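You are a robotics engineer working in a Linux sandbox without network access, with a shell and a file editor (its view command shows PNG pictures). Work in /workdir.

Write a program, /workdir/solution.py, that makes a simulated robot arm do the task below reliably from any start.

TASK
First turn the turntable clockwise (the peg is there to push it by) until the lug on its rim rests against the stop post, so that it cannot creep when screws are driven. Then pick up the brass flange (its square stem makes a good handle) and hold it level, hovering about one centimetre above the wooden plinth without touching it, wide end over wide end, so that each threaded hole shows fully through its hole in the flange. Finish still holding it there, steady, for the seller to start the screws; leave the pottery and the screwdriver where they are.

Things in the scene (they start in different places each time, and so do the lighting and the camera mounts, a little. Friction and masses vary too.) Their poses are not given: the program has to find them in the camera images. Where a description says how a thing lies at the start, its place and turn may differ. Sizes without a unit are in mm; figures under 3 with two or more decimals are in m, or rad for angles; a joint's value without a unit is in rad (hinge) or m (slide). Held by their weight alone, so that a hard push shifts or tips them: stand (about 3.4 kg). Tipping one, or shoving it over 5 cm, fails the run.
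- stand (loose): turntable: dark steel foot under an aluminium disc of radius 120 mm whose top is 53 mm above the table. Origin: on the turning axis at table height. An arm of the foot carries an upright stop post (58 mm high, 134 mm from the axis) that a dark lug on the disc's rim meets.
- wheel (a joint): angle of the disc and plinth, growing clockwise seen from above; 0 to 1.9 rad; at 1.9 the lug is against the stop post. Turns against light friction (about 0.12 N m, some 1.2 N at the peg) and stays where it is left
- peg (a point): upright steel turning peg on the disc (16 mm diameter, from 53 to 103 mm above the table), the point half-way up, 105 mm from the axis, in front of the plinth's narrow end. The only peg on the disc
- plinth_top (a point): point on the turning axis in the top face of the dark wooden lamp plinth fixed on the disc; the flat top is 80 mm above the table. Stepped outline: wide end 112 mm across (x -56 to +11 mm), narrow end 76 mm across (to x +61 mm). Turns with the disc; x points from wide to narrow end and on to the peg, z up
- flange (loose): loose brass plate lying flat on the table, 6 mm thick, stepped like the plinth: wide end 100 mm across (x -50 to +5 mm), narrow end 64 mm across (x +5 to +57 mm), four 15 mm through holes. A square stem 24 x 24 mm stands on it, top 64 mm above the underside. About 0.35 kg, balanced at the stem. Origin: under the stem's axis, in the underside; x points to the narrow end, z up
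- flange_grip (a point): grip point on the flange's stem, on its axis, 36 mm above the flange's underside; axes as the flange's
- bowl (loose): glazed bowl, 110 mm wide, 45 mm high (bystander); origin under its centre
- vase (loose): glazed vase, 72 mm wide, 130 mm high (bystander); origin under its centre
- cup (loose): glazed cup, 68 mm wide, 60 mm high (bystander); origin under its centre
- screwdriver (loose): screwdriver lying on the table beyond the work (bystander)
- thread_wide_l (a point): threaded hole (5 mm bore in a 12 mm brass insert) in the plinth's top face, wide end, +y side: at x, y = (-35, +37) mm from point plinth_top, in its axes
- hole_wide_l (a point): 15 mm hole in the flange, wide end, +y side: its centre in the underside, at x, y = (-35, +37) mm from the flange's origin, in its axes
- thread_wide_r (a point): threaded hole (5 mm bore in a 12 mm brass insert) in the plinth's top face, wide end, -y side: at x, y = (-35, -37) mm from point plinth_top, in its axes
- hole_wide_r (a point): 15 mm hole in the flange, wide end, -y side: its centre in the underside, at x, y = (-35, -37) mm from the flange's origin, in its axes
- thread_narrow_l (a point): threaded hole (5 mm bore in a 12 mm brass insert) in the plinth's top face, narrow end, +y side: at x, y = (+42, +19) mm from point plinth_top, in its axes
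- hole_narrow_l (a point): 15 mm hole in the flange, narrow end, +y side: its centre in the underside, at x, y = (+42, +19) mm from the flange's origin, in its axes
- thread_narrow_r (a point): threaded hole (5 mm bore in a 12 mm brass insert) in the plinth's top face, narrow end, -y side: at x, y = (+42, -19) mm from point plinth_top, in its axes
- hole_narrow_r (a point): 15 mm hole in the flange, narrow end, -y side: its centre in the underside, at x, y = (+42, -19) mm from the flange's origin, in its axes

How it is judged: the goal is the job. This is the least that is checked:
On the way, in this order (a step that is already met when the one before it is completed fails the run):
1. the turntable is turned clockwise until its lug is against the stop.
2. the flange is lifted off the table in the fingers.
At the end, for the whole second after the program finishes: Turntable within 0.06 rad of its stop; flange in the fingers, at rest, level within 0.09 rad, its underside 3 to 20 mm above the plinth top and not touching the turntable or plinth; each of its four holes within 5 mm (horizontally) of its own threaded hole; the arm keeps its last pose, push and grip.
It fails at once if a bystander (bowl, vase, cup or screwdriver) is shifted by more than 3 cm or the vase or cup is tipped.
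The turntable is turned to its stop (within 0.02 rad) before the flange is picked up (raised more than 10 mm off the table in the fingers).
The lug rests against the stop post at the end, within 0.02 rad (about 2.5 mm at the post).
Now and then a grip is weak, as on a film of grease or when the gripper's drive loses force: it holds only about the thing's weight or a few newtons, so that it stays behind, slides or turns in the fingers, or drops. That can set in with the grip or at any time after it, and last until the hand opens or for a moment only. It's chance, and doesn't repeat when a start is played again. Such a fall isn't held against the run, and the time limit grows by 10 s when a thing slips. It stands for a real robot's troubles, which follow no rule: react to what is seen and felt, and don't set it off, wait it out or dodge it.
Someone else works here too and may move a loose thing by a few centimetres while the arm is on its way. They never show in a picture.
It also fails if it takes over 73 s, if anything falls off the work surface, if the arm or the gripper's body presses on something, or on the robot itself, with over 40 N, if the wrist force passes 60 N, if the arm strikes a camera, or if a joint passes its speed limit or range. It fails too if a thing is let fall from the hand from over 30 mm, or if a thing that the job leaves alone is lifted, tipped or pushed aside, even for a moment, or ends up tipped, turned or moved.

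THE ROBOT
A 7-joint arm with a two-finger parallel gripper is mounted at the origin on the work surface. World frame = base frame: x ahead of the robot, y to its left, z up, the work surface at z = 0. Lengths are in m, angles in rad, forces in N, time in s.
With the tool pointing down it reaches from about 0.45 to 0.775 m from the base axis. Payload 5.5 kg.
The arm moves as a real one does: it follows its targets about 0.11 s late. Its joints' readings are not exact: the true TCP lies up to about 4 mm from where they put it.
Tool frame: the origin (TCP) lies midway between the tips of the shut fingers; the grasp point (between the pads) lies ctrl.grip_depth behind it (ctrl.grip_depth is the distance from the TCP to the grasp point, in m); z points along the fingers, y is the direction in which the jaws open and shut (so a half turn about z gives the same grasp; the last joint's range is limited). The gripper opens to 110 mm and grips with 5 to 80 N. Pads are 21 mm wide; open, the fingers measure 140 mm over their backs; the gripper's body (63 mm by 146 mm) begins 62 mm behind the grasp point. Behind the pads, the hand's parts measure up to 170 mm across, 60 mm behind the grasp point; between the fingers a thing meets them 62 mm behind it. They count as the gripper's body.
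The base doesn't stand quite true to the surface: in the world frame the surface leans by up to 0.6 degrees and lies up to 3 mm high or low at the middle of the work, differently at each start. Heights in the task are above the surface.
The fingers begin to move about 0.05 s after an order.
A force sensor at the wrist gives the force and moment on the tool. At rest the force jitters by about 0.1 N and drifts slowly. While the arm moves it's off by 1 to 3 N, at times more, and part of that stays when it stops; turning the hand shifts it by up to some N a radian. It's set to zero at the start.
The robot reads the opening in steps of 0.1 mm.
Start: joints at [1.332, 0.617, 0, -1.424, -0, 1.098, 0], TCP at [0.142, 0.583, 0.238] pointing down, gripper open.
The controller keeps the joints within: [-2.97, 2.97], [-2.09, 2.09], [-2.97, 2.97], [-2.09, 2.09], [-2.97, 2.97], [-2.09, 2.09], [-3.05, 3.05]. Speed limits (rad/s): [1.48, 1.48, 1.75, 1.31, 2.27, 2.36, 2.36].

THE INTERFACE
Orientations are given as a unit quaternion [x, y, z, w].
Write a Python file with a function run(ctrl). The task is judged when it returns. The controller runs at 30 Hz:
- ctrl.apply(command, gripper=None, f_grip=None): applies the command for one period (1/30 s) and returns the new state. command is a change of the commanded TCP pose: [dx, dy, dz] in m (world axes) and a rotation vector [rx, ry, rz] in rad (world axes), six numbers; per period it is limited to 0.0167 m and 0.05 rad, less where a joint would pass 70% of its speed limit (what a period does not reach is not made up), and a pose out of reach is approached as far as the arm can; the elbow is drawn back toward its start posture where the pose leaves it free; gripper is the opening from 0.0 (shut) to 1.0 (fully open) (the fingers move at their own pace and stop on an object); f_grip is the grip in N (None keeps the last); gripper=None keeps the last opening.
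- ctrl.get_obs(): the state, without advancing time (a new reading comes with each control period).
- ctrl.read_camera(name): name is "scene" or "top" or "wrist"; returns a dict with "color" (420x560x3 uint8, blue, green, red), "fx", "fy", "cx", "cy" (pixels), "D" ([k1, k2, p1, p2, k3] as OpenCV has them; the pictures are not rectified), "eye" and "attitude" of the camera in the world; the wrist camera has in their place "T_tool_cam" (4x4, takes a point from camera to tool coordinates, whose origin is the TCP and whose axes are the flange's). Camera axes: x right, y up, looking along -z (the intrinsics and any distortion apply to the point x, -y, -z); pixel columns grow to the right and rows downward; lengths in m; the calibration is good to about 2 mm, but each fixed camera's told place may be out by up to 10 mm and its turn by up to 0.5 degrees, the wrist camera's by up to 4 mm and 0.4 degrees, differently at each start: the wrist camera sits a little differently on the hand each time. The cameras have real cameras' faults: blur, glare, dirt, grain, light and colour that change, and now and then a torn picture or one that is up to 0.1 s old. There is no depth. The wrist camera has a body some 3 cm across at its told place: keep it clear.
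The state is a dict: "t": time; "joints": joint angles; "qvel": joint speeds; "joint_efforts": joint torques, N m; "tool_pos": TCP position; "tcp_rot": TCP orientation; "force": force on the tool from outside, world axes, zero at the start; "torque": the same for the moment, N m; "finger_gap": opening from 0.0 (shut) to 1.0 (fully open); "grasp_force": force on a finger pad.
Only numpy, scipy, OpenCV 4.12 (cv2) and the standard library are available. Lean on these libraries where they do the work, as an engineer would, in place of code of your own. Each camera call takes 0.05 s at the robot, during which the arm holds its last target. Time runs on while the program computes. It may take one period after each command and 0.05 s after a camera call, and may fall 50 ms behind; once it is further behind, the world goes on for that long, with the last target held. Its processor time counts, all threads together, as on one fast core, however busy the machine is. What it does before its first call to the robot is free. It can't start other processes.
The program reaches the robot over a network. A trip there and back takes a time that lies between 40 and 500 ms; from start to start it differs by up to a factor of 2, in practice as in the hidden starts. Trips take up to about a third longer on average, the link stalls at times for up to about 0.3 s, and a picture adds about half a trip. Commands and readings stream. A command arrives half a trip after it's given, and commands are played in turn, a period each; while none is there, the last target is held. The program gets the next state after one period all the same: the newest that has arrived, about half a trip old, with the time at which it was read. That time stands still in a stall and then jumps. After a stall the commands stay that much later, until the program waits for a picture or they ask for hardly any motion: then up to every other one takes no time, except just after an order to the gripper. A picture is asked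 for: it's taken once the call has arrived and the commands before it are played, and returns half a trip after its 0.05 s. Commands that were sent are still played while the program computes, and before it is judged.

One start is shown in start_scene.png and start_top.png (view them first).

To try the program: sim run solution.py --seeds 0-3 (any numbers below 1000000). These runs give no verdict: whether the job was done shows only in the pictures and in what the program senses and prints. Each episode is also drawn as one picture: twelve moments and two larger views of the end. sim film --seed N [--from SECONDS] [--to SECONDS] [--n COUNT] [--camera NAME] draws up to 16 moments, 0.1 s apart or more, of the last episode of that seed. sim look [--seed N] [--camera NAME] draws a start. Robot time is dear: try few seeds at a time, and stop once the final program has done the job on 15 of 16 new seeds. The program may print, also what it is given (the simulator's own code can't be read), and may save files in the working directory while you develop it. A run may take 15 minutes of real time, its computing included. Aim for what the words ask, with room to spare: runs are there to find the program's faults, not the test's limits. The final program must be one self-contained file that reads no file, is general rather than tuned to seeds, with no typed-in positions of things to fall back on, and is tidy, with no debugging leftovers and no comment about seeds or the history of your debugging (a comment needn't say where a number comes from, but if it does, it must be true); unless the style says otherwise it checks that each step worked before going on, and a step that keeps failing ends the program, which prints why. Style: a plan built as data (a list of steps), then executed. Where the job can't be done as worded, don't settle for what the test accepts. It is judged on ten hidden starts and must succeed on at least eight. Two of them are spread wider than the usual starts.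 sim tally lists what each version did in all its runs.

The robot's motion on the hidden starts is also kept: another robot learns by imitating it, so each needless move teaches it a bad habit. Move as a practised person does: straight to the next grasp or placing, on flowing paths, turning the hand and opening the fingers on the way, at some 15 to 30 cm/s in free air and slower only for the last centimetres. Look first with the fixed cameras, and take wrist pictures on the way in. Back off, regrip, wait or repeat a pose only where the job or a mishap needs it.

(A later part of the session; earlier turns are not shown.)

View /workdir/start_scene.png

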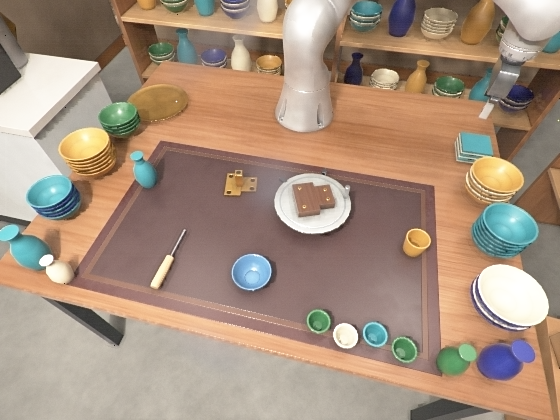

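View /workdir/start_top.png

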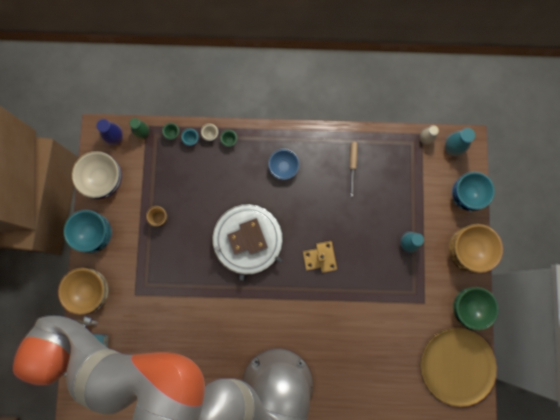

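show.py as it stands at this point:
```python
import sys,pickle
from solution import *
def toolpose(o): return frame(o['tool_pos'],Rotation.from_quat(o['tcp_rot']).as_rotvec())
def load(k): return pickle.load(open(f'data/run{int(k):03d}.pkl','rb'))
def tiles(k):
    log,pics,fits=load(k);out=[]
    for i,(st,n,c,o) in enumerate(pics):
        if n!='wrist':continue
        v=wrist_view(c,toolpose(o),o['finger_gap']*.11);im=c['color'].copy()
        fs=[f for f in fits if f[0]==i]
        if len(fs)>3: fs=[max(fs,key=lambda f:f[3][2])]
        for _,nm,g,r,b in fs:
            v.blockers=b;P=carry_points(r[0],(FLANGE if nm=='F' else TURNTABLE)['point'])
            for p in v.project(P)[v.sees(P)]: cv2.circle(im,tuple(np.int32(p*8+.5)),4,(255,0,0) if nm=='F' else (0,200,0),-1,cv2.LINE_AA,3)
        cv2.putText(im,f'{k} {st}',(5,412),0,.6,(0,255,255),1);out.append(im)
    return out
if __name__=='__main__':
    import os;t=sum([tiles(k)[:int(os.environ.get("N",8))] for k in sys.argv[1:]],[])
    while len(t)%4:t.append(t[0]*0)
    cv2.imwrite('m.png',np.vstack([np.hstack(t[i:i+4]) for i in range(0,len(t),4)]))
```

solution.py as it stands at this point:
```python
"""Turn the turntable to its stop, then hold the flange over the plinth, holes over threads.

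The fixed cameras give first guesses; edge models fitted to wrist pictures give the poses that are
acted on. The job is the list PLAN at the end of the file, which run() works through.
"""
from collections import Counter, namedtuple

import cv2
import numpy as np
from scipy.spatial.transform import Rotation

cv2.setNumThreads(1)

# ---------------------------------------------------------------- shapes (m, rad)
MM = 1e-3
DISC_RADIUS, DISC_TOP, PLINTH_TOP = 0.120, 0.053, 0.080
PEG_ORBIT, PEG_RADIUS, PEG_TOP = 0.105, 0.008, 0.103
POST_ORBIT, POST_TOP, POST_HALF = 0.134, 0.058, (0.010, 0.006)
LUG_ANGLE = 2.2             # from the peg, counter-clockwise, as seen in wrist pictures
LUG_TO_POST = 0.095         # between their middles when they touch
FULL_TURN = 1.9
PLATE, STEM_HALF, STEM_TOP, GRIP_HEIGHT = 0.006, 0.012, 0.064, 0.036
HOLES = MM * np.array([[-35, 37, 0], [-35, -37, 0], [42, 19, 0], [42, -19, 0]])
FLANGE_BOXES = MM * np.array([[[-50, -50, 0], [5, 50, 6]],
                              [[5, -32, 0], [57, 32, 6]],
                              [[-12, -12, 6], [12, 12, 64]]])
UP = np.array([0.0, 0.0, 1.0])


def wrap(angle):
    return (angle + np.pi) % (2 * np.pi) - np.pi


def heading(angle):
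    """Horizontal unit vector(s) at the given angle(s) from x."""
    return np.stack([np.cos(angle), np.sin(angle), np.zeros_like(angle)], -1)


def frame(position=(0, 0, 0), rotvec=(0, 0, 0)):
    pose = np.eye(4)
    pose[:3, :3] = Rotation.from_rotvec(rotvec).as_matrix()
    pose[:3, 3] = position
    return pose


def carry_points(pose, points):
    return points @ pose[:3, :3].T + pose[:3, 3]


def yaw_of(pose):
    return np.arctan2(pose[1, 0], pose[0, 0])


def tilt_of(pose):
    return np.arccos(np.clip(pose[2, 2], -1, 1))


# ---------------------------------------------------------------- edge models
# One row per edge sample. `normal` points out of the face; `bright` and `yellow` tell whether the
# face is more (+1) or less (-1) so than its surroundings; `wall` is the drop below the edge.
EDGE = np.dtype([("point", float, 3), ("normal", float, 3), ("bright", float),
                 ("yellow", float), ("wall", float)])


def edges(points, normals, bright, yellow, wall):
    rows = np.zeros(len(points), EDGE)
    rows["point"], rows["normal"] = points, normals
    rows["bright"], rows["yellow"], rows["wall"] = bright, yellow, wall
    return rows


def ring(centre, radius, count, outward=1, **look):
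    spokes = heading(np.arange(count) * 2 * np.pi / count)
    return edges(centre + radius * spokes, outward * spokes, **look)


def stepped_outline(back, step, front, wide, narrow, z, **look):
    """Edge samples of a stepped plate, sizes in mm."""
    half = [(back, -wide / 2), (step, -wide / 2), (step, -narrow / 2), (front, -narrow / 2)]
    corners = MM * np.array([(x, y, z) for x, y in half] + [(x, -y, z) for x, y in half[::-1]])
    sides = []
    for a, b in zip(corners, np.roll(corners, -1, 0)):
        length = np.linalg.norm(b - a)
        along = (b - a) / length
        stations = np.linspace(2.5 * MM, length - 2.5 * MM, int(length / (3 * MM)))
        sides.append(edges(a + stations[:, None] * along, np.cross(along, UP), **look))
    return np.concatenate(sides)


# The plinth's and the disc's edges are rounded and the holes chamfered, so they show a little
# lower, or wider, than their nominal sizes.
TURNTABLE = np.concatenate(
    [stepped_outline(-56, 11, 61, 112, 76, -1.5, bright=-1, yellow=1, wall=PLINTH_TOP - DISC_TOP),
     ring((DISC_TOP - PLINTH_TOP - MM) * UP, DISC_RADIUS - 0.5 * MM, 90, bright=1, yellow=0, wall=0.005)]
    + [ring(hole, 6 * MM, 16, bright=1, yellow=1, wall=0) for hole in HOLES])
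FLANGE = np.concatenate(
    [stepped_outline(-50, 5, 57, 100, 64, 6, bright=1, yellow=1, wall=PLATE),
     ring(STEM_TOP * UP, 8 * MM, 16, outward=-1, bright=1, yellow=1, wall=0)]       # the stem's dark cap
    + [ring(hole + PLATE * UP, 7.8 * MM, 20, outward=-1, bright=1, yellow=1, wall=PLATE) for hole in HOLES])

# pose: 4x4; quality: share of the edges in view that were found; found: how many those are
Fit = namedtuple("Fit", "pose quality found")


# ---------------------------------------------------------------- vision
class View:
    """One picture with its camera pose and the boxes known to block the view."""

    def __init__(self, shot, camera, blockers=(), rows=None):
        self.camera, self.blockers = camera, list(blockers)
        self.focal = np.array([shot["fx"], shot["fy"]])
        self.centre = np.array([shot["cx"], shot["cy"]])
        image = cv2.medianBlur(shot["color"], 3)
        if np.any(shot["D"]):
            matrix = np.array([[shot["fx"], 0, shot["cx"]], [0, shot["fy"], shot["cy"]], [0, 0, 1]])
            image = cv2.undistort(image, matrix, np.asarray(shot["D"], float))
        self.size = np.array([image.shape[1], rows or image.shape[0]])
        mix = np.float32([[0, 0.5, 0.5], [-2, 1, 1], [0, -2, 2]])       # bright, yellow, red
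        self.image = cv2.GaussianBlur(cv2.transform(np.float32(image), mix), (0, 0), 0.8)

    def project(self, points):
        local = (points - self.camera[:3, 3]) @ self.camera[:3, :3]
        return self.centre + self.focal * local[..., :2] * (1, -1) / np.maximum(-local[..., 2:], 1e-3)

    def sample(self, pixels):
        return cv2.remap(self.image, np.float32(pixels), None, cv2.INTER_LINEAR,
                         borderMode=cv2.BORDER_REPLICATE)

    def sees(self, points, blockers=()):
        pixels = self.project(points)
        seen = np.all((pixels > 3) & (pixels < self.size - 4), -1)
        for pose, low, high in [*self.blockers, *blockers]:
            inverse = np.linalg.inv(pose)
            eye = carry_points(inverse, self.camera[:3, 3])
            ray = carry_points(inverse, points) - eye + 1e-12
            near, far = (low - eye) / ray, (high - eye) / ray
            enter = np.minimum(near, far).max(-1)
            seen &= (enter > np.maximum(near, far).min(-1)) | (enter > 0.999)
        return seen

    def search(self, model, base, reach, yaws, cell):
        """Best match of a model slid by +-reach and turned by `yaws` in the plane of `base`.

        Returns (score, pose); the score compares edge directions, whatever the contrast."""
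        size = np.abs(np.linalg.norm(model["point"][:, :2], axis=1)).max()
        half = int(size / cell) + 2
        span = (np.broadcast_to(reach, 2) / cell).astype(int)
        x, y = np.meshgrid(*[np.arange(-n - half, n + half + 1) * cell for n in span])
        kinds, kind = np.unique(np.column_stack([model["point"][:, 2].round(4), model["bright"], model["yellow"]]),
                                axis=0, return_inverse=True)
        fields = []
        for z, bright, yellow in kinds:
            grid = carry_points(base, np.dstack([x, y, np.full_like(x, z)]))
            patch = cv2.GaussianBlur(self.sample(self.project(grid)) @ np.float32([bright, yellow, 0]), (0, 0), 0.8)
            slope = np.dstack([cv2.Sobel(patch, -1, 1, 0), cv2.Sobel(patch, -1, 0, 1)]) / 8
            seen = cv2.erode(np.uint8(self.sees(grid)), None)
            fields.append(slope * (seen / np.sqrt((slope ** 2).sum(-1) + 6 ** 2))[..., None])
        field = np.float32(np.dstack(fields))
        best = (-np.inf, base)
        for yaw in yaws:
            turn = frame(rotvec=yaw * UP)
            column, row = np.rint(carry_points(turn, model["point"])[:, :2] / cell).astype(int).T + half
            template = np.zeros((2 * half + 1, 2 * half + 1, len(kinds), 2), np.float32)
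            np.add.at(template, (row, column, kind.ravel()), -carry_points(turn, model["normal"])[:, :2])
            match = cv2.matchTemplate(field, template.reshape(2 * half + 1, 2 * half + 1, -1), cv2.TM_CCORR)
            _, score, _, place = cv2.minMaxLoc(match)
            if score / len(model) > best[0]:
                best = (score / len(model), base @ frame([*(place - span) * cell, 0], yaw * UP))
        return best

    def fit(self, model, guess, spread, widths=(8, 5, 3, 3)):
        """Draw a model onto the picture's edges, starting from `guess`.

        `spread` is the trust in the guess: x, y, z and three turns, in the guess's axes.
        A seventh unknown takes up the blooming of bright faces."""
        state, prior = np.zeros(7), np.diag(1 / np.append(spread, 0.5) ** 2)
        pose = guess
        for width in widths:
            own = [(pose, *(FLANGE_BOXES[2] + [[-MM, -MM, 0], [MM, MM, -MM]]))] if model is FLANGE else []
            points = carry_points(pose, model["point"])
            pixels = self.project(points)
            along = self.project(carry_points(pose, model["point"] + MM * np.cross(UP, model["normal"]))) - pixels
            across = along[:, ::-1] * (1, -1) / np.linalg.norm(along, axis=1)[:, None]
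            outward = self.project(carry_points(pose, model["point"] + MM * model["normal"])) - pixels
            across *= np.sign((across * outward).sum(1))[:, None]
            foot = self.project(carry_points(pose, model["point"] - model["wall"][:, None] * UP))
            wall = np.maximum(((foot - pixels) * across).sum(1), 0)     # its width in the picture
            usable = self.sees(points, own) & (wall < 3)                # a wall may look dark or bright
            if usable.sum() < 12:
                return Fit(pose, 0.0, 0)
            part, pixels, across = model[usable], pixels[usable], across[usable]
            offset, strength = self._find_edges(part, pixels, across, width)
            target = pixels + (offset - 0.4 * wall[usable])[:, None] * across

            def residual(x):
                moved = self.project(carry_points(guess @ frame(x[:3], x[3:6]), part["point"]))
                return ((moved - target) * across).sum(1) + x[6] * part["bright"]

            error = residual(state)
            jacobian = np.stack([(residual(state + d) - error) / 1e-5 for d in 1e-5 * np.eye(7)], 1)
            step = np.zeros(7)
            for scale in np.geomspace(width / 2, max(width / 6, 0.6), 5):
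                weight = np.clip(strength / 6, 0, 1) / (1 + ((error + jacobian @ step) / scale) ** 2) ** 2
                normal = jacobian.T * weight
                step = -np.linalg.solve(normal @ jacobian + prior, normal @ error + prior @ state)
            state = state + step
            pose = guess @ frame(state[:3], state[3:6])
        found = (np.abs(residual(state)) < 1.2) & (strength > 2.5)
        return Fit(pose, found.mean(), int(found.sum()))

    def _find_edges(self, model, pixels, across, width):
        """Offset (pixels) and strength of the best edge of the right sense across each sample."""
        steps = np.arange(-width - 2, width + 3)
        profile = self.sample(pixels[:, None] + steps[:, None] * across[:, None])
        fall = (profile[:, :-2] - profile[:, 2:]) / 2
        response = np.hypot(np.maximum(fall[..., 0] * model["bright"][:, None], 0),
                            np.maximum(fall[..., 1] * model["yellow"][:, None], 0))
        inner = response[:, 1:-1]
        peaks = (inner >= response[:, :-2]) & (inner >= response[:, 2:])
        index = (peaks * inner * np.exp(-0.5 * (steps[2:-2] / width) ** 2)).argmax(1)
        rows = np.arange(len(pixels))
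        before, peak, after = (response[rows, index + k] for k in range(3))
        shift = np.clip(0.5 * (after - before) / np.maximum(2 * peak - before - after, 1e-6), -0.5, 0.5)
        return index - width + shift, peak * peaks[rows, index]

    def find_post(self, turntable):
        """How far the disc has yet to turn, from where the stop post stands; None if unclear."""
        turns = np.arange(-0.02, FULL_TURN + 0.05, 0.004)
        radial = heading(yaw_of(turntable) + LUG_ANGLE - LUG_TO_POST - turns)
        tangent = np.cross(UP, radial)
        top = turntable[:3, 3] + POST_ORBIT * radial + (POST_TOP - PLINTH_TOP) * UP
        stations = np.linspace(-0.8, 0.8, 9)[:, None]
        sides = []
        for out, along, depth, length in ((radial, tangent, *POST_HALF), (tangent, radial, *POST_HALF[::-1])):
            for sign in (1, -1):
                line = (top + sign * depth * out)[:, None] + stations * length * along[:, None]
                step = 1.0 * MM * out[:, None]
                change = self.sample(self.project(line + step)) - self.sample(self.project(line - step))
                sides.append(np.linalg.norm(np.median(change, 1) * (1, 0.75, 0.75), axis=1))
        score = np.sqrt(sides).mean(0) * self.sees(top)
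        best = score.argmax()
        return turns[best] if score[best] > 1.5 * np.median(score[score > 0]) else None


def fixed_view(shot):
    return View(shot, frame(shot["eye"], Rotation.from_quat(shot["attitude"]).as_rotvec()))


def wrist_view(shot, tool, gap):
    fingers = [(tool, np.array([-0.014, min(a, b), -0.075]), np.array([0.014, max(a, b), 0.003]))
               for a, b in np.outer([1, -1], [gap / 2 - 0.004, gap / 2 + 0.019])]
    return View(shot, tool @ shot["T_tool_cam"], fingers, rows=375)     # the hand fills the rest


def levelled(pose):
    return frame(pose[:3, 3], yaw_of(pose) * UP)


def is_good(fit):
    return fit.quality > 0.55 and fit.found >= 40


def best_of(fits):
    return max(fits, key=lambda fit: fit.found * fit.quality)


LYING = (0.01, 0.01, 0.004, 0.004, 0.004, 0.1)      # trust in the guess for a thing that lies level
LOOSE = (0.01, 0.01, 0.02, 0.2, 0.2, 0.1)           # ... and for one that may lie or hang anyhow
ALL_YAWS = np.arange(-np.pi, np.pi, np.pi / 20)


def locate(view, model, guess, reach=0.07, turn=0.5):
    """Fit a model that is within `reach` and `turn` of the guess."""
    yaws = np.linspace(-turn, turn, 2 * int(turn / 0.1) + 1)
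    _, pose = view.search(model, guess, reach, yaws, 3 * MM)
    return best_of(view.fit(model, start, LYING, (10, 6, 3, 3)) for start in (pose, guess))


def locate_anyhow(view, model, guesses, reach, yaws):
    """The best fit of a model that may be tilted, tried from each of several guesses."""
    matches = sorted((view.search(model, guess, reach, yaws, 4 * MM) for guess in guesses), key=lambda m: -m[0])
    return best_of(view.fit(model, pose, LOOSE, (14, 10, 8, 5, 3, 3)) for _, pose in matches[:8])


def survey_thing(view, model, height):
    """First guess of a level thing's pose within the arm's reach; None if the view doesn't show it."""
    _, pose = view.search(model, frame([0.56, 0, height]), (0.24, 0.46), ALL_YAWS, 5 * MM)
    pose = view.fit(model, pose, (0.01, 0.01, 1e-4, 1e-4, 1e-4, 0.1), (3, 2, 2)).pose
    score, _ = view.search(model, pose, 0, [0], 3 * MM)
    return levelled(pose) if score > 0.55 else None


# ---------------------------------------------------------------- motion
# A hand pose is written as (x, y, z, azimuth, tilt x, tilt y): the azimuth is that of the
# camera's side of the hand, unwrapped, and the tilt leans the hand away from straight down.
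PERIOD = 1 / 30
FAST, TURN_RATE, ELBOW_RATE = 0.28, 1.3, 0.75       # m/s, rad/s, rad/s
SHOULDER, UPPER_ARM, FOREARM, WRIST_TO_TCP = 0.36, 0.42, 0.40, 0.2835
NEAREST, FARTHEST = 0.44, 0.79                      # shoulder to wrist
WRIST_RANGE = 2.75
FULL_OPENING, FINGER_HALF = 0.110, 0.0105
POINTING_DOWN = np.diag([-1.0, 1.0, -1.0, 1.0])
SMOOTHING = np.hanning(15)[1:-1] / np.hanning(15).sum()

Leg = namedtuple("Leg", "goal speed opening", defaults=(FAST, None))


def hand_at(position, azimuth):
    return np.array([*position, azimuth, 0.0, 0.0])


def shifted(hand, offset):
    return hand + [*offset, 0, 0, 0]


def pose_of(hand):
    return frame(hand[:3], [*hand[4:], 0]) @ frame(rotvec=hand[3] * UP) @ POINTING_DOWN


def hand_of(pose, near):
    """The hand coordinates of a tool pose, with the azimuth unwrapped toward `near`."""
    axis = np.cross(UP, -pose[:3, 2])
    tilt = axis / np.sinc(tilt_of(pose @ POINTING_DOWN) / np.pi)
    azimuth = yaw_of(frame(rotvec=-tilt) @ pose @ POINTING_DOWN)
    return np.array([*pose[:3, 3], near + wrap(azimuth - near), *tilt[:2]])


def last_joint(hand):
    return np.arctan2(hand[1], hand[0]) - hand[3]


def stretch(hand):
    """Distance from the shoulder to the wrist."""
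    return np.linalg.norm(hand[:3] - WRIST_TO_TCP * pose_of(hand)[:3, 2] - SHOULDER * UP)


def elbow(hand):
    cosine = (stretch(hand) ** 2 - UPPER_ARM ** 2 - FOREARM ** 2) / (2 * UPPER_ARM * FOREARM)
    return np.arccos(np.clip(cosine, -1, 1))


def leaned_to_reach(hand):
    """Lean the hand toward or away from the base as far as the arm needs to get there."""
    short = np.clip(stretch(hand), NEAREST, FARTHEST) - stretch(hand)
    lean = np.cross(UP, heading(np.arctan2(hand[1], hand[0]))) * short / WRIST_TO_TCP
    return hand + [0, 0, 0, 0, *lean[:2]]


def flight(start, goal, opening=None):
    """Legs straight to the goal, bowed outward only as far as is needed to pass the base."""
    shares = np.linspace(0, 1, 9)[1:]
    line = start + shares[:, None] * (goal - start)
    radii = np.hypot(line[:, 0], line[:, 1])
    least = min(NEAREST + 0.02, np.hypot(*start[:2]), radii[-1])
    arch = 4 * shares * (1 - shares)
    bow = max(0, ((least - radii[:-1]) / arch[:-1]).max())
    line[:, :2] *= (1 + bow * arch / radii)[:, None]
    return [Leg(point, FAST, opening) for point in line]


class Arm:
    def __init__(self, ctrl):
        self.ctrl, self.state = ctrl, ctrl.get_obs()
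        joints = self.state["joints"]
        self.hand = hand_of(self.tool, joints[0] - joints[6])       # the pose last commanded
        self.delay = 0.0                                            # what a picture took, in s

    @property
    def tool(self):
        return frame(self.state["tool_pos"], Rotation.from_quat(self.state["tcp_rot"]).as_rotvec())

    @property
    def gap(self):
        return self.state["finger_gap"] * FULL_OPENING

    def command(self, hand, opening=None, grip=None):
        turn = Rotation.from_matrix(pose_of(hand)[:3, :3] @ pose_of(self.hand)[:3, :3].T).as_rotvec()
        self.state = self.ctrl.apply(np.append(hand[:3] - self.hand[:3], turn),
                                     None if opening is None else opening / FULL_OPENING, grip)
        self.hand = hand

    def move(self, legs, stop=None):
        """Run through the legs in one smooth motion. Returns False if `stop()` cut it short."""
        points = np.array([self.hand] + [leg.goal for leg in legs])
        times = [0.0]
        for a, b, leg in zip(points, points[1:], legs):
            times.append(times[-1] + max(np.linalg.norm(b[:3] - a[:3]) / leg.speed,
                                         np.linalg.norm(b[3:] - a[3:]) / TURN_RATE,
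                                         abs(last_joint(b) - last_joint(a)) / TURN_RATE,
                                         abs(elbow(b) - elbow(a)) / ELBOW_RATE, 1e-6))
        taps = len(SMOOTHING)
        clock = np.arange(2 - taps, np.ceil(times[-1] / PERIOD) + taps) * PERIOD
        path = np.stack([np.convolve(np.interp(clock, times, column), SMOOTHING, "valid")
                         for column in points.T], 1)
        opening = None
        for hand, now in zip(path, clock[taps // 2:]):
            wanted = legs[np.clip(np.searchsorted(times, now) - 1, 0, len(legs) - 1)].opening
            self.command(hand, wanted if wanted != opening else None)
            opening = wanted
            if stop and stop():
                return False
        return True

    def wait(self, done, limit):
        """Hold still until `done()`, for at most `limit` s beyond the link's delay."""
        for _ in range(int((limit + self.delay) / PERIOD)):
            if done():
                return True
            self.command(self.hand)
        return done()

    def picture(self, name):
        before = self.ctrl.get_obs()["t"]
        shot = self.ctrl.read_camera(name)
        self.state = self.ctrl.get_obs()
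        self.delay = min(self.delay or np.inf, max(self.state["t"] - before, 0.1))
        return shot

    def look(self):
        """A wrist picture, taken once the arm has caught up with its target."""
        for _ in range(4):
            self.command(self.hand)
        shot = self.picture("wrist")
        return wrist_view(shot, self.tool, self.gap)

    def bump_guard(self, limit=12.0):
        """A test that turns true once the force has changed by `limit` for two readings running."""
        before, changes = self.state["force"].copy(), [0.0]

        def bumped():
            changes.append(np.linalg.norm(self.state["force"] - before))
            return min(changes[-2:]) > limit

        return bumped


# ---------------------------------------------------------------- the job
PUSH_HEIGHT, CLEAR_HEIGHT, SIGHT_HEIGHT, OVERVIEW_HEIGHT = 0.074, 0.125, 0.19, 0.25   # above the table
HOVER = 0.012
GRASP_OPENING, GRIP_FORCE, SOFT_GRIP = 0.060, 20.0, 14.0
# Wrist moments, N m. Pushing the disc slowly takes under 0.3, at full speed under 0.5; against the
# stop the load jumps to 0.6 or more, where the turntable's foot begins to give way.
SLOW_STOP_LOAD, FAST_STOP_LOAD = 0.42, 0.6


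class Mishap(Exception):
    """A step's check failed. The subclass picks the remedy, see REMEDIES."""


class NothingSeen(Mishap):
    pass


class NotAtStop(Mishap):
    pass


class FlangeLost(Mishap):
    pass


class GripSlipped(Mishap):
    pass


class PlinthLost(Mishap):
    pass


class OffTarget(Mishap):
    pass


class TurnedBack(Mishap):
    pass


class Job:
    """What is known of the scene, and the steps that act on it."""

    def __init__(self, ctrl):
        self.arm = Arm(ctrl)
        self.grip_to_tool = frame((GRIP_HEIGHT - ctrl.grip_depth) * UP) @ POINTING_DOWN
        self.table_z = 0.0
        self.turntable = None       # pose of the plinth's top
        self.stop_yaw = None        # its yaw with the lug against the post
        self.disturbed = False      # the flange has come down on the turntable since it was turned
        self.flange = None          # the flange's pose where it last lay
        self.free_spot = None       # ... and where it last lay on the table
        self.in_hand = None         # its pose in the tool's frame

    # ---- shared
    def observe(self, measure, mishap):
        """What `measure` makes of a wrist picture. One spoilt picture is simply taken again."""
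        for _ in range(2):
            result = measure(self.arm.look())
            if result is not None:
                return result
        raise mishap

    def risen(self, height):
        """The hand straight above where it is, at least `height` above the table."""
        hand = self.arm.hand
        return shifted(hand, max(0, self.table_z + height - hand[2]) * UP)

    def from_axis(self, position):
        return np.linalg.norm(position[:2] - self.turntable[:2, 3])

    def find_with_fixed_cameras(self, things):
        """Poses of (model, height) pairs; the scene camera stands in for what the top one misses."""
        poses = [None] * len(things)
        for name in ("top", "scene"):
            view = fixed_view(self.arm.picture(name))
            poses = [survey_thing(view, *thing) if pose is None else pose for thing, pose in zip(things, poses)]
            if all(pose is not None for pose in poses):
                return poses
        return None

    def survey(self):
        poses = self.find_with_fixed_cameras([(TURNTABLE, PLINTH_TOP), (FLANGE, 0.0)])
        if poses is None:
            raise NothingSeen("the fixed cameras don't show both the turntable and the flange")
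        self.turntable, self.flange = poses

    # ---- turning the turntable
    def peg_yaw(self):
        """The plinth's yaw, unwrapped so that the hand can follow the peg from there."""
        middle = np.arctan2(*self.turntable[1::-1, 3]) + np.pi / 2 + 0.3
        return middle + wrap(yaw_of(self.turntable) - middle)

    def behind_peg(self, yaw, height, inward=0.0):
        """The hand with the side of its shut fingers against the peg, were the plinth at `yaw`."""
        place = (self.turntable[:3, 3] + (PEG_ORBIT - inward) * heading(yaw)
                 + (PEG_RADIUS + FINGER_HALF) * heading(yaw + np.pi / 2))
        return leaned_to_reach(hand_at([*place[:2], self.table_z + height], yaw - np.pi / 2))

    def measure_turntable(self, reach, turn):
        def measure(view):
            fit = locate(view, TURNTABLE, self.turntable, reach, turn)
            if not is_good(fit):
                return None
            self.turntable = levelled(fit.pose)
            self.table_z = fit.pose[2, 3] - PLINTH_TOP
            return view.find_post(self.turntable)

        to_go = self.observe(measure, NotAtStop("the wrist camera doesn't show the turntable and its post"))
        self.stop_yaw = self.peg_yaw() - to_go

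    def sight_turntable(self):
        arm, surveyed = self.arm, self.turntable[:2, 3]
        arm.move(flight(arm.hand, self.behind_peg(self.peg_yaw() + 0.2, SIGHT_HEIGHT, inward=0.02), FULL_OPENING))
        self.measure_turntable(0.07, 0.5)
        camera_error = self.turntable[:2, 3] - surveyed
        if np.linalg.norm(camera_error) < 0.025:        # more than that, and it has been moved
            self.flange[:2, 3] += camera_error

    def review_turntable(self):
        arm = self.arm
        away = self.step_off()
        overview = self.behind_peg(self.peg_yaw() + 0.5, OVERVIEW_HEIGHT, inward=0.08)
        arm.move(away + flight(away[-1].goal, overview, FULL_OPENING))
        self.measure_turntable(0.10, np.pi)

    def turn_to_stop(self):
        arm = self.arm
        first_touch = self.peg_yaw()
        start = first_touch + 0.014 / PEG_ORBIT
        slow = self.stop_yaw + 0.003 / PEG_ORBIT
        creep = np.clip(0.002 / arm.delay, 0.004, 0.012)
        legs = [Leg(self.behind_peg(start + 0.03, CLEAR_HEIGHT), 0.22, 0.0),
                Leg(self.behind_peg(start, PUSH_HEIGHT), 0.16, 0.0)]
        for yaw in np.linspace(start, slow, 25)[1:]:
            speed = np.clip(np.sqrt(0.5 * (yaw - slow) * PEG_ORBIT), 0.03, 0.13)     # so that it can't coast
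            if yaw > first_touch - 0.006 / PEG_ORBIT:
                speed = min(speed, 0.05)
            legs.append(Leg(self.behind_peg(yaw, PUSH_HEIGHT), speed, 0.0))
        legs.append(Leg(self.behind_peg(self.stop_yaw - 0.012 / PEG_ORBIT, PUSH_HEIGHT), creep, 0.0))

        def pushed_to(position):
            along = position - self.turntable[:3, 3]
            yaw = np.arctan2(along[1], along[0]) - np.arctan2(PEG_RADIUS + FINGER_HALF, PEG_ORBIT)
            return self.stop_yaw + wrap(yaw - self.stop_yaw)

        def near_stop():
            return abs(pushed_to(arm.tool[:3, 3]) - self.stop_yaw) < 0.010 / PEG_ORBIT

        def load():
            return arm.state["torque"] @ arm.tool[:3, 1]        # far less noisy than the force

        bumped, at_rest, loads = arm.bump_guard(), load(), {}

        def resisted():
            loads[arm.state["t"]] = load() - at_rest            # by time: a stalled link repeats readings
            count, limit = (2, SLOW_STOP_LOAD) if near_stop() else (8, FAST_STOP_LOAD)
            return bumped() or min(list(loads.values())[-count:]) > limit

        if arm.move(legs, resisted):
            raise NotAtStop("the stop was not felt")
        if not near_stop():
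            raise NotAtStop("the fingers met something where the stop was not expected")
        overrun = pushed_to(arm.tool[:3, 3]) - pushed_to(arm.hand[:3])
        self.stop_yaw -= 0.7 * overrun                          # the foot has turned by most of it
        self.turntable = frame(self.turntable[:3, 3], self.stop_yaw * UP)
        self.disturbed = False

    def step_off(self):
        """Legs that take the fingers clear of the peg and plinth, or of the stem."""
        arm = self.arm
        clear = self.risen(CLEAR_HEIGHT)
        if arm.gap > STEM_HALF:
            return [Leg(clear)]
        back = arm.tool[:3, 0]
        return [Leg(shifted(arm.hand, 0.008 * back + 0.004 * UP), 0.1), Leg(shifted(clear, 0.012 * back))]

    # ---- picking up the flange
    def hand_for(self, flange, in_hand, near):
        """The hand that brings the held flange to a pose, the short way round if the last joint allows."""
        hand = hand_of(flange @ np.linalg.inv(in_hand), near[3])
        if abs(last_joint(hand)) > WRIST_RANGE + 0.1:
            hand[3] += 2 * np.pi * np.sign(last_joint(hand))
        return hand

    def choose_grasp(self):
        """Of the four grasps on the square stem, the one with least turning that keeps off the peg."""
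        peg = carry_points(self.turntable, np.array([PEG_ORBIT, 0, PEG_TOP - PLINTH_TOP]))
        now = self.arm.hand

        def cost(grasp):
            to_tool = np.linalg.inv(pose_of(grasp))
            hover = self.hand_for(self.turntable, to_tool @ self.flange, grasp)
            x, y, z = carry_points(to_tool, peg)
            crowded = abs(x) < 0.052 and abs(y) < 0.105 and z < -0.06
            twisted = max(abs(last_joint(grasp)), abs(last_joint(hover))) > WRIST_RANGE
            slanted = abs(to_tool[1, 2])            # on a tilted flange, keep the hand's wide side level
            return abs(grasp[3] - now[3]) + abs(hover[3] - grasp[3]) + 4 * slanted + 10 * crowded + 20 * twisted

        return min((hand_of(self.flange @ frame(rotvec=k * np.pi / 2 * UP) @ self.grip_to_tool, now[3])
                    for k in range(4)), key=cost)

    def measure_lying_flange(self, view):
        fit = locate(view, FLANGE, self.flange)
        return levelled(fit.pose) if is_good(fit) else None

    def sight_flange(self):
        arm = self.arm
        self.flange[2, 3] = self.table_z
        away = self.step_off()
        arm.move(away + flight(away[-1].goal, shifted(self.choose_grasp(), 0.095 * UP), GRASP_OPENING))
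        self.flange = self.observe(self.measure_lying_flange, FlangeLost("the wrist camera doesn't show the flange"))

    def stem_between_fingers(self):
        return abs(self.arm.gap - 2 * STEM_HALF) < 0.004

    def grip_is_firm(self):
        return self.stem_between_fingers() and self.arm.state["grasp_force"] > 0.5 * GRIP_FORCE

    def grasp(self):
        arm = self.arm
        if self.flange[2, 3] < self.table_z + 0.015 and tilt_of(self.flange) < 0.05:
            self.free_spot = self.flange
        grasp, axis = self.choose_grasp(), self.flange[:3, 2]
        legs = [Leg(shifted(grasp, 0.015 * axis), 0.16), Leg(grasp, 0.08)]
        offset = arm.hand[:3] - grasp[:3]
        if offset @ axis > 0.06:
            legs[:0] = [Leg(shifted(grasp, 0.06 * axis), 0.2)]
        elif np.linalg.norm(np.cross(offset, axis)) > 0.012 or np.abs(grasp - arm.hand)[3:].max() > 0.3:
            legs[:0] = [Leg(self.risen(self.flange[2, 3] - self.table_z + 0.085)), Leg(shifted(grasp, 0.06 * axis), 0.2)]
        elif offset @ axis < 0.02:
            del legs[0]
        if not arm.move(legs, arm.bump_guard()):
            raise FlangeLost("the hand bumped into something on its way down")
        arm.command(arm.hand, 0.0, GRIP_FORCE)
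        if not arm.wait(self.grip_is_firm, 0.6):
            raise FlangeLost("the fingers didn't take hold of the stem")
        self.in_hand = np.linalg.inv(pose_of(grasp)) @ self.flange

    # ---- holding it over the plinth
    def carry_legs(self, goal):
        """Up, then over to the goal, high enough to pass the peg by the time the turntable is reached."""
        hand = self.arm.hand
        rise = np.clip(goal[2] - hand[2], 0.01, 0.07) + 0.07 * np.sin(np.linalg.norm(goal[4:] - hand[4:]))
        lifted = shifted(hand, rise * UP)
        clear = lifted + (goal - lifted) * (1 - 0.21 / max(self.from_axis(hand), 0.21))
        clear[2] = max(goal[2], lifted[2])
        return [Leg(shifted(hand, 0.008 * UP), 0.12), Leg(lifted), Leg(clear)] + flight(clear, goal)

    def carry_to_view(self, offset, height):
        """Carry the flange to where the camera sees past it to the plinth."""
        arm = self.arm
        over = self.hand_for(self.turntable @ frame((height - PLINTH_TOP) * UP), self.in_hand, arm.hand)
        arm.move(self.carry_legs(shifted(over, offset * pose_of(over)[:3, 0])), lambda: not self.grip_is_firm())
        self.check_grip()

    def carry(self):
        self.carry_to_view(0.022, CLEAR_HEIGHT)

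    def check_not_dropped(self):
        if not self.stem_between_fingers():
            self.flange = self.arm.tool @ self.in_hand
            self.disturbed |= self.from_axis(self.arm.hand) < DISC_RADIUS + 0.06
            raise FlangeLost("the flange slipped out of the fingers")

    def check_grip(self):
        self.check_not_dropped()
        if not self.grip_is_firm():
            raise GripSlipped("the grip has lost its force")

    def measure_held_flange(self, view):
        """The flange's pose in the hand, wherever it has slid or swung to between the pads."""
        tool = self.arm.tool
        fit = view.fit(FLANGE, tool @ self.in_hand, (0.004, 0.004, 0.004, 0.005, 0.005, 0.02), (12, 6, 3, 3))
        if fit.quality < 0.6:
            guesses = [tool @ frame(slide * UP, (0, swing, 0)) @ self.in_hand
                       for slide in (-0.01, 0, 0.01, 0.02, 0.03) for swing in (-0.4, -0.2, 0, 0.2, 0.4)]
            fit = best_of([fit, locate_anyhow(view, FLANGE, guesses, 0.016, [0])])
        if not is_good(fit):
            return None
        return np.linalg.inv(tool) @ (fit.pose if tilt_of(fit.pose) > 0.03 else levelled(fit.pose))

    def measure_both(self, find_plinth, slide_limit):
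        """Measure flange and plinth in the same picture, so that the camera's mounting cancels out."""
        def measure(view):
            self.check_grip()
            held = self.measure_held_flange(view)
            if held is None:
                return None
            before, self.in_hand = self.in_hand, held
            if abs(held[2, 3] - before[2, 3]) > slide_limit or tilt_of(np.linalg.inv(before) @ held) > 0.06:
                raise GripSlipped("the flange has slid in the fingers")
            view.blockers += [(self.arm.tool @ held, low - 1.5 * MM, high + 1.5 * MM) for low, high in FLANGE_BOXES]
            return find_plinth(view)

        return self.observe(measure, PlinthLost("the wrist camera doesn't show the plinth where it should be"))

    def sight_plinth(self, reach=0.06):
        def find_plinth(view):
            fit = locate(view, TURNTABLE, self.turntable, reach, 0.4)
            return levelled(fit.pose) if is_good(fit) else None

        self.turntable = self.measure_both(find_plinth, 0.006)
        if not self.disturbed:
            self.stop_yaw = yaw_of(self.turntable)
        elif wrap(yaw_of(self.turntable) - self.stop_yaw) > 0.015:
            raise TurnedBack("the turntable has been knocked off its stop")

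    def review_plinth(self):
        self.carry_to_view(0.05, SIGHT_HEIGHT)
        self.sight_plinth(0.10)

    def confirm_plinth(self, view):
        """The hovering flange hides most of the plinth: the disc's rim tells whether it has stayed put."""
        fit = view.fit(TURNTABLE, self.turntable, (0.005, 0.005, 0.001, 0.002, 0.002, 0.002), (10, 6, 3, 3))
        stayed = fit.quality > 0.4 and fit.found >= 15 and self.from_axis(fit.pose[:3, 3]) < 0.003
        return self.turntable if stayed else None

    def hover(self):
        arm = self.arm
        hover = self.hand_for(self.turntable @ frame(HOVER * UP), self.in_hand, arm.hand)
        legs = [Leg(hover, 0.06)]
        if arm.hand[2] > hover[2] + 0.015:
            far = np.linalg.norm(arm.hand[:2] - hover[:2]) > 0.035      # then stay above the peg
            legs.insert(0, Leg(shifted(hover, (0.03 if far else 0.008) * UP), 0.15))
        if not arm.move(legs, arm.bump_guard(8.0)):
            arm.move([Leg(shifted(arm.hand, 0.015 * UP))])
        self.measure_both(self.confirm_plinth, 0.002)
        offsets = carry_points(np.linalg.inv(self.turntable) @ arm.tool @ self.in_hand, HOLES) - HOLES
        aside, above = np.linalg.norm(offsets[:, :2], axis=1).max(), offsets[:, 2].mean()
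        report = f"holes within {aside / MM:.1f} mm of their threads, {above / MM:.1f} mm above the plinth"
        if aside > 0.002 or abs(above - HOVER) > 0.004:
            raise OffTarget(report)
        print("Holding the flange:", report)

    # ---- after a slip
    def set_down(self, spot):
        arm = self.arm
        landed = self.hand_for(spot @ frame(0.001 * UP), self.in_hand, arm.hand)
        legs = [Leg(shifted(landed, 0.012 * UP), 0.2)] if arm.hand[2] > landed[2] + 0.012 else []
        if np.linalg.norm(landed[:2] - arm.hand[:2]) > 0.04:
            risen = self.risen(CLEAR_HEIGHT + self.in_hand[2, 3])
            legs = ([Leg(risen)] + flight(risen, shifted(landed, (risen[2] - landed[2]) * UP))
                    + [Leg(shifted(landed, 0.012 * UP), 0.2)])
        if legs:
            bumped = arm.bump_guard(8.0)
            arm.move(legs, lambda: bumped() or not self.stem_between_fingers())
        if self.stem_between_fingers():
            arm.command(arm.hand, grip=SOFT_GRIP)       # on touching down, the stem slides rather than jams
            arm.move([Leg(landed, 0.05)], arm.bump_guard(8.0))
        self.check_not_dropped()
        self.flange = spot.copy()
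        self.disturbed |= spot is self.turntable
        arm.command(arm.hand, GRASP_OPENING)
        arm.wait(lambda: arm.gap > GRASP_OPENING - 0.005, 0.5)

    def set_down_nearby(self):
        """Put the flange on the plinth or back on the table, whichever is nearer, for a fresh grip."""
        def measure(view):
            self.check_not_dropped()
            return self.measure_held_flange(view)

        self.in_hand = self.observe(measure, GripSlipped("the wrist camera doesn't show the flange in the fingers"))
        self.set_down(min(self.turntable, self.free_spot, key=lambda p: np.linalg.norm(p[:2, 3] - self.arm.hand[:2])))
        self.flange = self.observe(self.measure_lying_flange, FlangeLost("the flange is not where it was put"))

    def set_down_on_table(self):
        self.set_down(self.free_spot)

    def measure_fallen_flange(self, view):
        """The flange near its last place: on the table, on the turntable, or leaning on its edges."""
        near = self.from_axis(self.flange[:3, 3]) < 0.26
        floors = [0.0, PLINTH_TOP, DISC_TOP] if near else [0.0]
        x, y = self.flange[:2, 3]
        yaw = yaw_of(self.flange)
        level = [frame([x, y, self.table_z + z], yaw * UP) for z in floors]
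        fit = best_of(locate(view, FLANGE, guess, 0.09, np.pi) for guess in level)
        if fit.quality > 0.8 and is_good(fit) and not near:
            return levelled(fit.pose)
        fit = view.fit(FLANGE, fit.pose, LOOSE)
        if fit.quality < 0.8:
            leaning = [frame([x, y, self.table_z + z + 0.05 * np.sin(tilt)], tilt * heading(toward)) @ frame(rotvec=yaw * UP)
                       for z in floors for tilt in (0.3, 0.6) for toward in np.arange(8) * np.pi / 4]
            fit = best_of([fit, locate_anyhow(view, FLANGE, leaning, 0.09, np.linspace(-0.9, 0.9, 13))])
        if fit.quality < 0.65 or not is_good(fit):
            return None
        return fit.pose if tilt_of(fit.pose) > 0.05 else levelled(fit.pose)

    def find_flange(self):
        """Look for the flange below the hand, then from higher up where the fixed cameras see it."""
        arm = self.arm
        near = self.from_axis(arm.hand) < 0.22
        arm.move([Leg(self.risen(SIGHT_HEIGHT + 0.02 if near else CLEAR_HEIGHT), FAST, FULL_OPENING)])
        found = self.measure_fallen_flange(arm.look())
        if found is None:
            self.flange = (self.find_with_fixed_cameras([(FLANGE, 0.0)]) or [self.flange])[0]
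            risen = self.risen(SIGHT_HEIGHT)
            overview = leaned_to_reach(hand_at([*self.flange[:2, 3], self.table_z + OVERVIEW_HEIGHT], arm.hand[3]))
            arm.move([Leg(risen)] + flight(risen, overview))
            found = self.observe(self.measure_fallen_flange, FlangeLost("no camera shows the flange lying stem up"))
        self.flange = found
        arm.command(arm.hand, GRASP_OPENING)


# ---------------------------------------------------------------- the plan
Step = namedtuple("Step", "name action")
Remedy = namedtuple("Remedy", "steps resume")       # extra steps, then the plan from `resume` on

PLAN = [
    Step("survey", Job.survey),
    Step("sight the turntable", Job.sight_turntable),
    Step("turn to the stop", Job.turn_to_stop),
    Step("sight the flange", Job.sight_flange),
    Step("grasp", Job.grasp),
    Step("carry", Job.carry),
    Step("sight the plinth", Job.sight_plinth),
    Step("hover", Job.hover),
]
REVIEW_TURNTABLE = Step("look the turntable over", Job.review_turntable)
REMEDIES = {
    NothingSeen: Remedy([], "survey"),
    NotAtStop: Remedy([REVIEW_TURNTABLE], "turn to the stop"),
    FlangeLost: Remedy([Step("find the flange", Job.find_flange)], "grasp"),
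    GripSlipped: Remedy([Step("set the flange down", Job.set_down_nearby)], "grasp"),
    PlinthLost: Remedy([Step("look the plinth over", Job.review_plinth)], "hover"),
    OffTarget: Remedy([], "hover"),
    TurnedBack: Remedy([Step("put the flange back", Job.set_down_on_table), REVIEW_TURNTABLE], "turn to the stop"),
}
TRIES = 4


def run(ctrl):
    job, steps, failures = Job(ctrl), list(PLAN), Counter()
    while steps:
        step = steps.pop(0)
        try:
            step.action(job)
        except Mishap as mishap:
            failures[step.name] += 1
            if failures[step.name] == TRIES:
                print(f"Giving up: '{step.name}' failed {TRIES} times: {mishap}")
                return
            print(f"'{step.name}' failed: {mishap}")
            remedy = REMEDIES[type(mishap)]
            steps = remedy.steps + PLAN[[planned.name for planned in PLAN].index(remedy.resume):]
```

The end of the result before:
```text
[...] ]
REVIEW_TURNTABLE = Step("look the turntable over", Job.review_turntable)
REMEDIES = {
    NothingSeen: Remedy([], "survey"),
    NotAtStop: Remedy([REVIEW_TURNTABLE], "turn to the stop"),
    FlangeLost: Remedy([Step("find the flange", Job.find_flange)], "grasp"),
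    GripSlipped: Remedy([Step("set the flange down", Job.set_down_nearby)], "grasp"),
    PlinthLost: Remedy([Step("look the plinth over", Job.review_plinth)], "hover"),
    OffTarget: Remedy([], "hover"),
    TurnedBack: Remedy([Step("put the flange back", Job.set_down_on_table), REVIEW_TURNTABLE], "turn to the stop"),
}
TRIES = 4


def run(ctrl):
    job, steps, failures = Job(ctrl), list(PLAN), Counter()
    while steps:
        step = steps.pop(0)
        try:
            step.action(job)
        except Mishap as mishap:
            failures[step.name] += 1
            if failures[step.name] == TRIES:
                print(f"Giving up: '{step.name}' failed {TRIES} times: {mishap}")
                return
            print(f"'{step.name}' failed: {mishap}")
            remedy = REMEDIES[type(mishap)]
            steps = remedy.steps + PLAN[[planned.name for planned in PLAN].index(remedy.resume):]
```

```bash
cd /workdir; python3 - <<'E'
s=open('solution.py').read()
def rep(a,b,n=1):
    global s
    assert s.count(a)>=1,a
    s=s.replace(a,b)
def between(a,b,new):
    global s
    i=s.index(a);j=s.index(b,i);s=s[:i]+new+s[j:]
rep('np.abs(np.linalg.norm(model["point"][:, :2], axis=1)).max()','np.linalg.norm(model["point"][:, :2], axis=1).max()')
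rep("carry_points","transform");rep("cv2.transform","cv2.transform")
rep("# camera's side of the hand, unwrapped, and the tilt leans the hand away from straight down.","# camera's side of the hand, and the tilt leans the hand away from straight down.")
between("def hand_of(","def last_joint",'''def hand_of(pose):
    """The hand coordinates of a tool pose, with the last joint within half a turn of its middle."""
    tilt = np.cross(UP, -pose[:3, 2]) / np.sinc(tilt_of(pose @ POINTING_DOWN) / np.pi)
    azimuth = yaw_of(frame(rotvec=-tilt) @ pose @ POINTING_DOWN)
    return np.array([*pose[:3, 3], bearing(pose[:3, 3]) + wrap(azimuth - bearing(pose[:3, 3])), *tilt[:2]])


def hand_holding(flange, in_hand):
    """The hand that brings the held flange to the given pose."""
    return hand_of(flange @ np.linalg.inv(in_hand))


''')
rep("def frame(position",'''def bearing(vector):
    return np.arctan2(vector[1], vector[0])


def frame(position''')
rep("return np.arctan2(pose[1, 0], pose[0, 0])","return bearing(pose[:3, 0])")
rep("return np.arctan2(hand[1], hand[0]) - hand[3]","return bearing(hand) - hand[3]")
rep("heading(np.arctan2(hand[1], hand[0]))","heading(bearing(hand))")
rep("np.arctan2(*self.turntable[1::-1, 3])","bearing(self.turntable[:3, 3])")
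rep('''            along = position - self.turntable[:3, 3]
            yaw = np.arctan2(along[1], along[0]) - np''','''            yaw = bearing(position - self.turntable[:3, 3]) - np''')
between('        joints = self.state["joints"]',"    @property",'''        self.hand = hand_of(self.tool)      # the pose last commanded
        self.delay = 0.0                    # the least time a picture has taken: a measure of the link's delay

''')
rep('''        shot = self.picture("wrist")
''','''        shot = self.picture("wrist")
        reached = hand_of(self.tool)
        off = np.abs(reached - self.hand)
        if (off[:3].max() > 0.001 or off[3:].max() > 0.005) and np.abs(self.state["qvel"]).max() < 0.01:
            self.hand = reached             # the controller has clipped some of the commands
''')
between("    def hand_for(","    def choose_grasp","")
rep("self.hand_for(self.turntable, to_tool @ self.flange, grasp)","hand_holding(self.turntable, to_tool @ self.flange)")
rep("        now = self.arm.hand\n","")
rep("            return abs(grasp[3] - now[3]) + abs(hover[3] - grasp[3]) + 4 * slanted","            turning = abs(grasp[3] - self.arm.hand[3]) + abs(hover[3] - grasp[3])\n            return turning + 4 * slanted")
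rep('''        return min((hand_of(self.flange @ frame(rotvec=k * np.pi / 2 * UP) @ self.grip_to_tool, now[3])
                    for k in range(4)), key=cost)''','''        quarters = [frame(rotvec=k * np.pi / 2 * UP) for k in range(4)]
        return min((hand_of(self.flange @ quarter @ self.grip_to_tool) for quarter in quarters), key=cost)''')
rep("self.hand_for(","hand_holding(");rep(", self.in_hand, arm.hand)",", self.in_hand)")
between("        legs = [Leg(shifted(grasp, 0.015 * axis)","        if not arm.move(legs, arm.bump_guard()):",'''        offset = arm.hand[:3] - grasp[:3]
        height, legs = offset @ axis, []
        astride = np.linalg.norm(np.cross(offset, axis)) < 0.012 and np.abs(grasp - arm.hand)[3:].max() < 0.3
        if height < 0.06 and not astride:
            height, legs = np.inf, [Leg(self.risen(grasp[2] - self.table_z + 0.06))]
        legs += [Leg(shifted(grasp, above * axis), speed) for above, speed in ((0.06, 0.2), (0.015, 0.16))
                 if above < height]
        legs.append(Leg(grasp, 0.08))
''')
between("        if fit.quality < 0.6:\n            guesses","            guesses = [tool",'''        swung = view.fit(FLANGE, fit.pose, LOOSE, (20, 12, 6, 3, 3))
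        if tilt_of(np.linalg.inv(fit.pose) @ swung.pose) > 0.04:
            fit = best_of([fit, swung])
        if fit.quality < 0.7:
''')
rep("fit.pose if tilt_of(fit.pose) > 0.03 else","fit.pose if tilt_of(fit.pose) > 0.04 else")
between("    def measure_fallen_flange(","# ---------------------------------------------------------------- the plan",'''    def measure_fallen_flange(self, view, leaning=False):
        """The flange near its last place: on the table or turntable, or else `leaning` on their edges."""
        near_turntable = self.from_axis(self.flange[:3, 3]) < 0.26
        floors = [np.array([*self.flange[:2, 3], self.table_z + height])
                  for height in ((0.0, DISC_TOP, PLINTH_TOP) if near_turntable else (0.0,))]
        fit = best_of(locate(view, FLANGE, frame(floor), 0.12, np.pi) for floor in floors)
        fit = view.fit(FLANGE, fit.pose, LOOSE, (14, 8, 5, 3, 3))
        if leaning and fit.quality < 0.8:
            guesses = [frame(floor + 0.05 * np.sin(tilt) * UP, tilt * heading(toward))
                       for floor in floors for tilt in (0.3, 0.6) for toward in np.arange(8) * np.pi / 4]
            fit = best_of([fit, locate_anyhow(view, FLANGE, guesses, 0.09, ALL_YAWS[::2])])
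        if fit.quality < (0.65 if leaning else 0.8) or not is_good(fit):
            return None
        return fit.pose if tilt_of(fit.pose) > 0.05 else levelled(fit.pose)

    def find_flange(self):
        """Look for the flange below the hand, then from high above where the fixed cameras see it."""
        arm = self.arm
        over_turntable = self.from_axis(arm.hand) < DISC_RADIUS + 0.06
        arm.move([Leg(self.risen(SIGHT_HEIGHT + 0.02 if over_turntable else CLEAR_HEIGHT), FAST, GRASP_OPENING)])
        found = self.measure_fallen_flange(arm.look())
        if found is None:
            surveyed = self.find_with_fixed_cameras([(FLANGE, 0.0)])
            if surveyed:
                self.flange = surveyed[0]
            risen = self.risen(SIGHT_HEIGHT)
            overview = hand_at([*self.flange[:2, 3], self.table_z + OVERVIEW_HEIGHT], arm.hand[3])
            arm.move([Leg(risen)] + flight(risen, leaned_to_reach(overview)))
            found = self.measure_fallen_flange(arm.look(), leaning=True)
        if found is None:
            raise FlangeLost("no camera shows the flange lying stem up")
        self.flange = found


''')
rep('''            self.check_not_dropped()
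            return self.measure_held''','''            self.check_not_dropped()
            return self.measure_held''')
rep("FAST, TURN_RATE,","FAST, TURN_RATE,")
open('solution.py','w').write(s)
E
sed -i 's/carry_points/transform/g' show.py reg.py res.py felt.py cal.py t4.py
cat > t5.py <<'E'
from show import *
import solution as S,types,time
np.set_printoptions(precision=3,suppress=True,linewidth=220)
q=[];lag=[]
for k in range(11,26):
    log,pics,fits=load(k)
    q+= [(abs(o['joints'][6]),abs(wrap(o['joints'][6]-last_joint(hand_of(toolpose(o)))))) for _,_,_,o in log[::5]]
    lag+=[np.abs(p[3]['qvel']).max() for p in pics if p[1]=='wrist']
    out=[]
    for st in ('sight the plinth','hover'):
        fs=[f for f in fits if pics[f[0]][0]==st and f[1]=='F' and f[3][1]>.7]
        if not fs: continue
        i,_,g,r,b=fs[-1];_,n,c,o=pics[i];T=toolpose(o);v=wrist_view(c,T,o['finger_gap']*.11)
        true=np.linalg.inv(T)@r[0]
        for slide,sw in ((0,0),(0,.06),(0,-.1),(0,.25),(-.008,0),(-.02,-.1)):
            j=types.SimpleNamespace(arm=types.SimpleNamespace(tool=T),in_hand=frame([0,0,-.0125+slide],(0,sw,0))@frame([0,0,.0125])@true)
            h=Job.measure_held_flange(j,v)
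            out.append('None' if h is None else '%.1f/%.2f'%(np.abs(transform(h,HOLES)-transform(true,HOLES)).max()*1e3,tilt_of(T@h)))
    tf=[f for f in fits if pics[f[0]][0]=='sight the plinth' and f[1]=='T' and f[3][1]>.6]
    p=None
    if tf:
        i,_,g,r,b=tf[-1];_,n,c,o=pics[i];v=wrist_view(c,toolpose(o),o['finger_gap']*.11);v.blockers=b
        P=levelled(r[0])
        if v.sees(transform(P,.14*heading(np.array([2.0,2.1,2.2]))-.022*UP)).all():p=v.find_post(P)
    print(k,' '.join(out),'gap',p)
print(np.max(q,0),np.percentile(lag,[50,90,100]))
E
python3 t5.py
```

```text
11 0.1/0.00 0.3/0.00 0.3/0.00 0.3/0.00 0.1/0.00 0.3/0.00 0.1/0.00 0.3/0.00 0.4/0.00 0.4/0.00 0.2/0.00 0.3/0.00 gap None
12 0.1/0.00 0.3/0.00 0.3/0.00 0.3/0.00 0.1/0.00 0.2/0.00 0.2/0.00 0.4/0.00 0.4/0.00 0.4/0.00 0.1/0.00 0.4/0.00 gap 0.004
13 0.1/0.00 0.1/0.00 0.1/0.00 0.1/0.00 0.2/0.00 0.1/0.00 0.2/0.00 0.3/0.00 0.3/0.00 0.3/0.00 0.2/0.00 0.3/0.00 gap -0.012
14 0.1/0.00 0.2/0.00 0.2/0.00 0.1/0.00 0.2/0.00 0.1/0.00 0.1/0.00 0.2/0.00 0.2/0.00 0.2/0.00 0.2/0.00 0.2/0.00 gap -0.008
15 0.4/0.00 0.4/0.00 0.4/0.00 0.8/0.00 0.3/0.00 0.4/0.00 0.6/0.00 0.4/0.00 0.4/0.00 0.4/0.00 0.7/0.00 0.4/0.00 gap None
16 0.2/0.00 0.2/0.00 0.2/0.00 4.0/0.06 0.1/0.00 3.0/0.05 0.1/0.00 0.2/0.00 0.2/0.00 0.2/0.00 0.1/0.00 0.2/0.00 gap 0.004
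17 0.4/0.00 0.6/0.00 0.5/0.00 0.6/0.00 0.6/0.00 0.6/0.00 0.8/0.00 0.7/0.00 0.7/0.00 0.7/0.00 0.8/0.00 0.7/0.00 gap None
18 0.4/0.00 0.4/0.00 0.4/0.00 0.4/0.00 0.3/0.00 0.4/0.00 0.2/0.00 0.3/0.00 0.3/0.00 0.3/0.00 0.5/0.00 0.3/0.00 gap None
19 0.2/0.00 0.3/0.00 0.3/0.00 0.3/0.00 0.2/0.00 0.3/0.00 0.1/0.00 0.1/0.00 0.1/0.00 0.1/0.00 0.1/0.00 0.1/0.00 gap None
20 0.2/0.00 0.4/0.00 0.4/0.00 0.3/0.00 0.2/0.00 0.3/0.00 0.1/0.00 0.2/0.00 0.2/0.00 0.2/0.00 0.2/0.00 0.2/0.00 gap None
21 0.1/0.00 0.2/0.00 0.2/0.00 0.2/0.00 0.1/0.00 0.2/0.00 0.2/0.00 0.4/0.00 0.4/0.00 0.4/0.00 0.1/0.00 0.3/0.00 gap 0.0
22 0.1/0.00 0.2/0.00 0.2/0.00 0.2/0.00 0.3/0.00 0.2/0.00 0.2/0.00 0.2/0.00 0.2/0.00 0.2/0.00 0.3/0.00 0.2/0.00 gap None
23 0.2/0.00 0.4/0.00 0.4/0.00 0.4/0.00 0.2/0.00 0.4/0.00 0.2/0.00 0.3/0.00 0.3/0.00 0.3/0.00 0.2/0.00 0.3/0.00 gap None
24 0.2/0.00 0.4/0.00 0.4/0.00 0.4/0.00 0.2/0.00 0.4/0.00 0.2/0.00 0.3/0.00 0.2/0.00 0.3/0.00 0.1/0.00 0.3/0.00 gap None
25 0.1/0.00 0.5/0.00 0.5/0.00 0.5/0.00 0.2/0.00 0.5/0.00 0.3/0.00 0.4/0.00 0.4/0.00 0.3/0.00 0.3/0.00 0.4/0.00 gap None
[2.549 0.338] [0.036 0.069 0.103]
```

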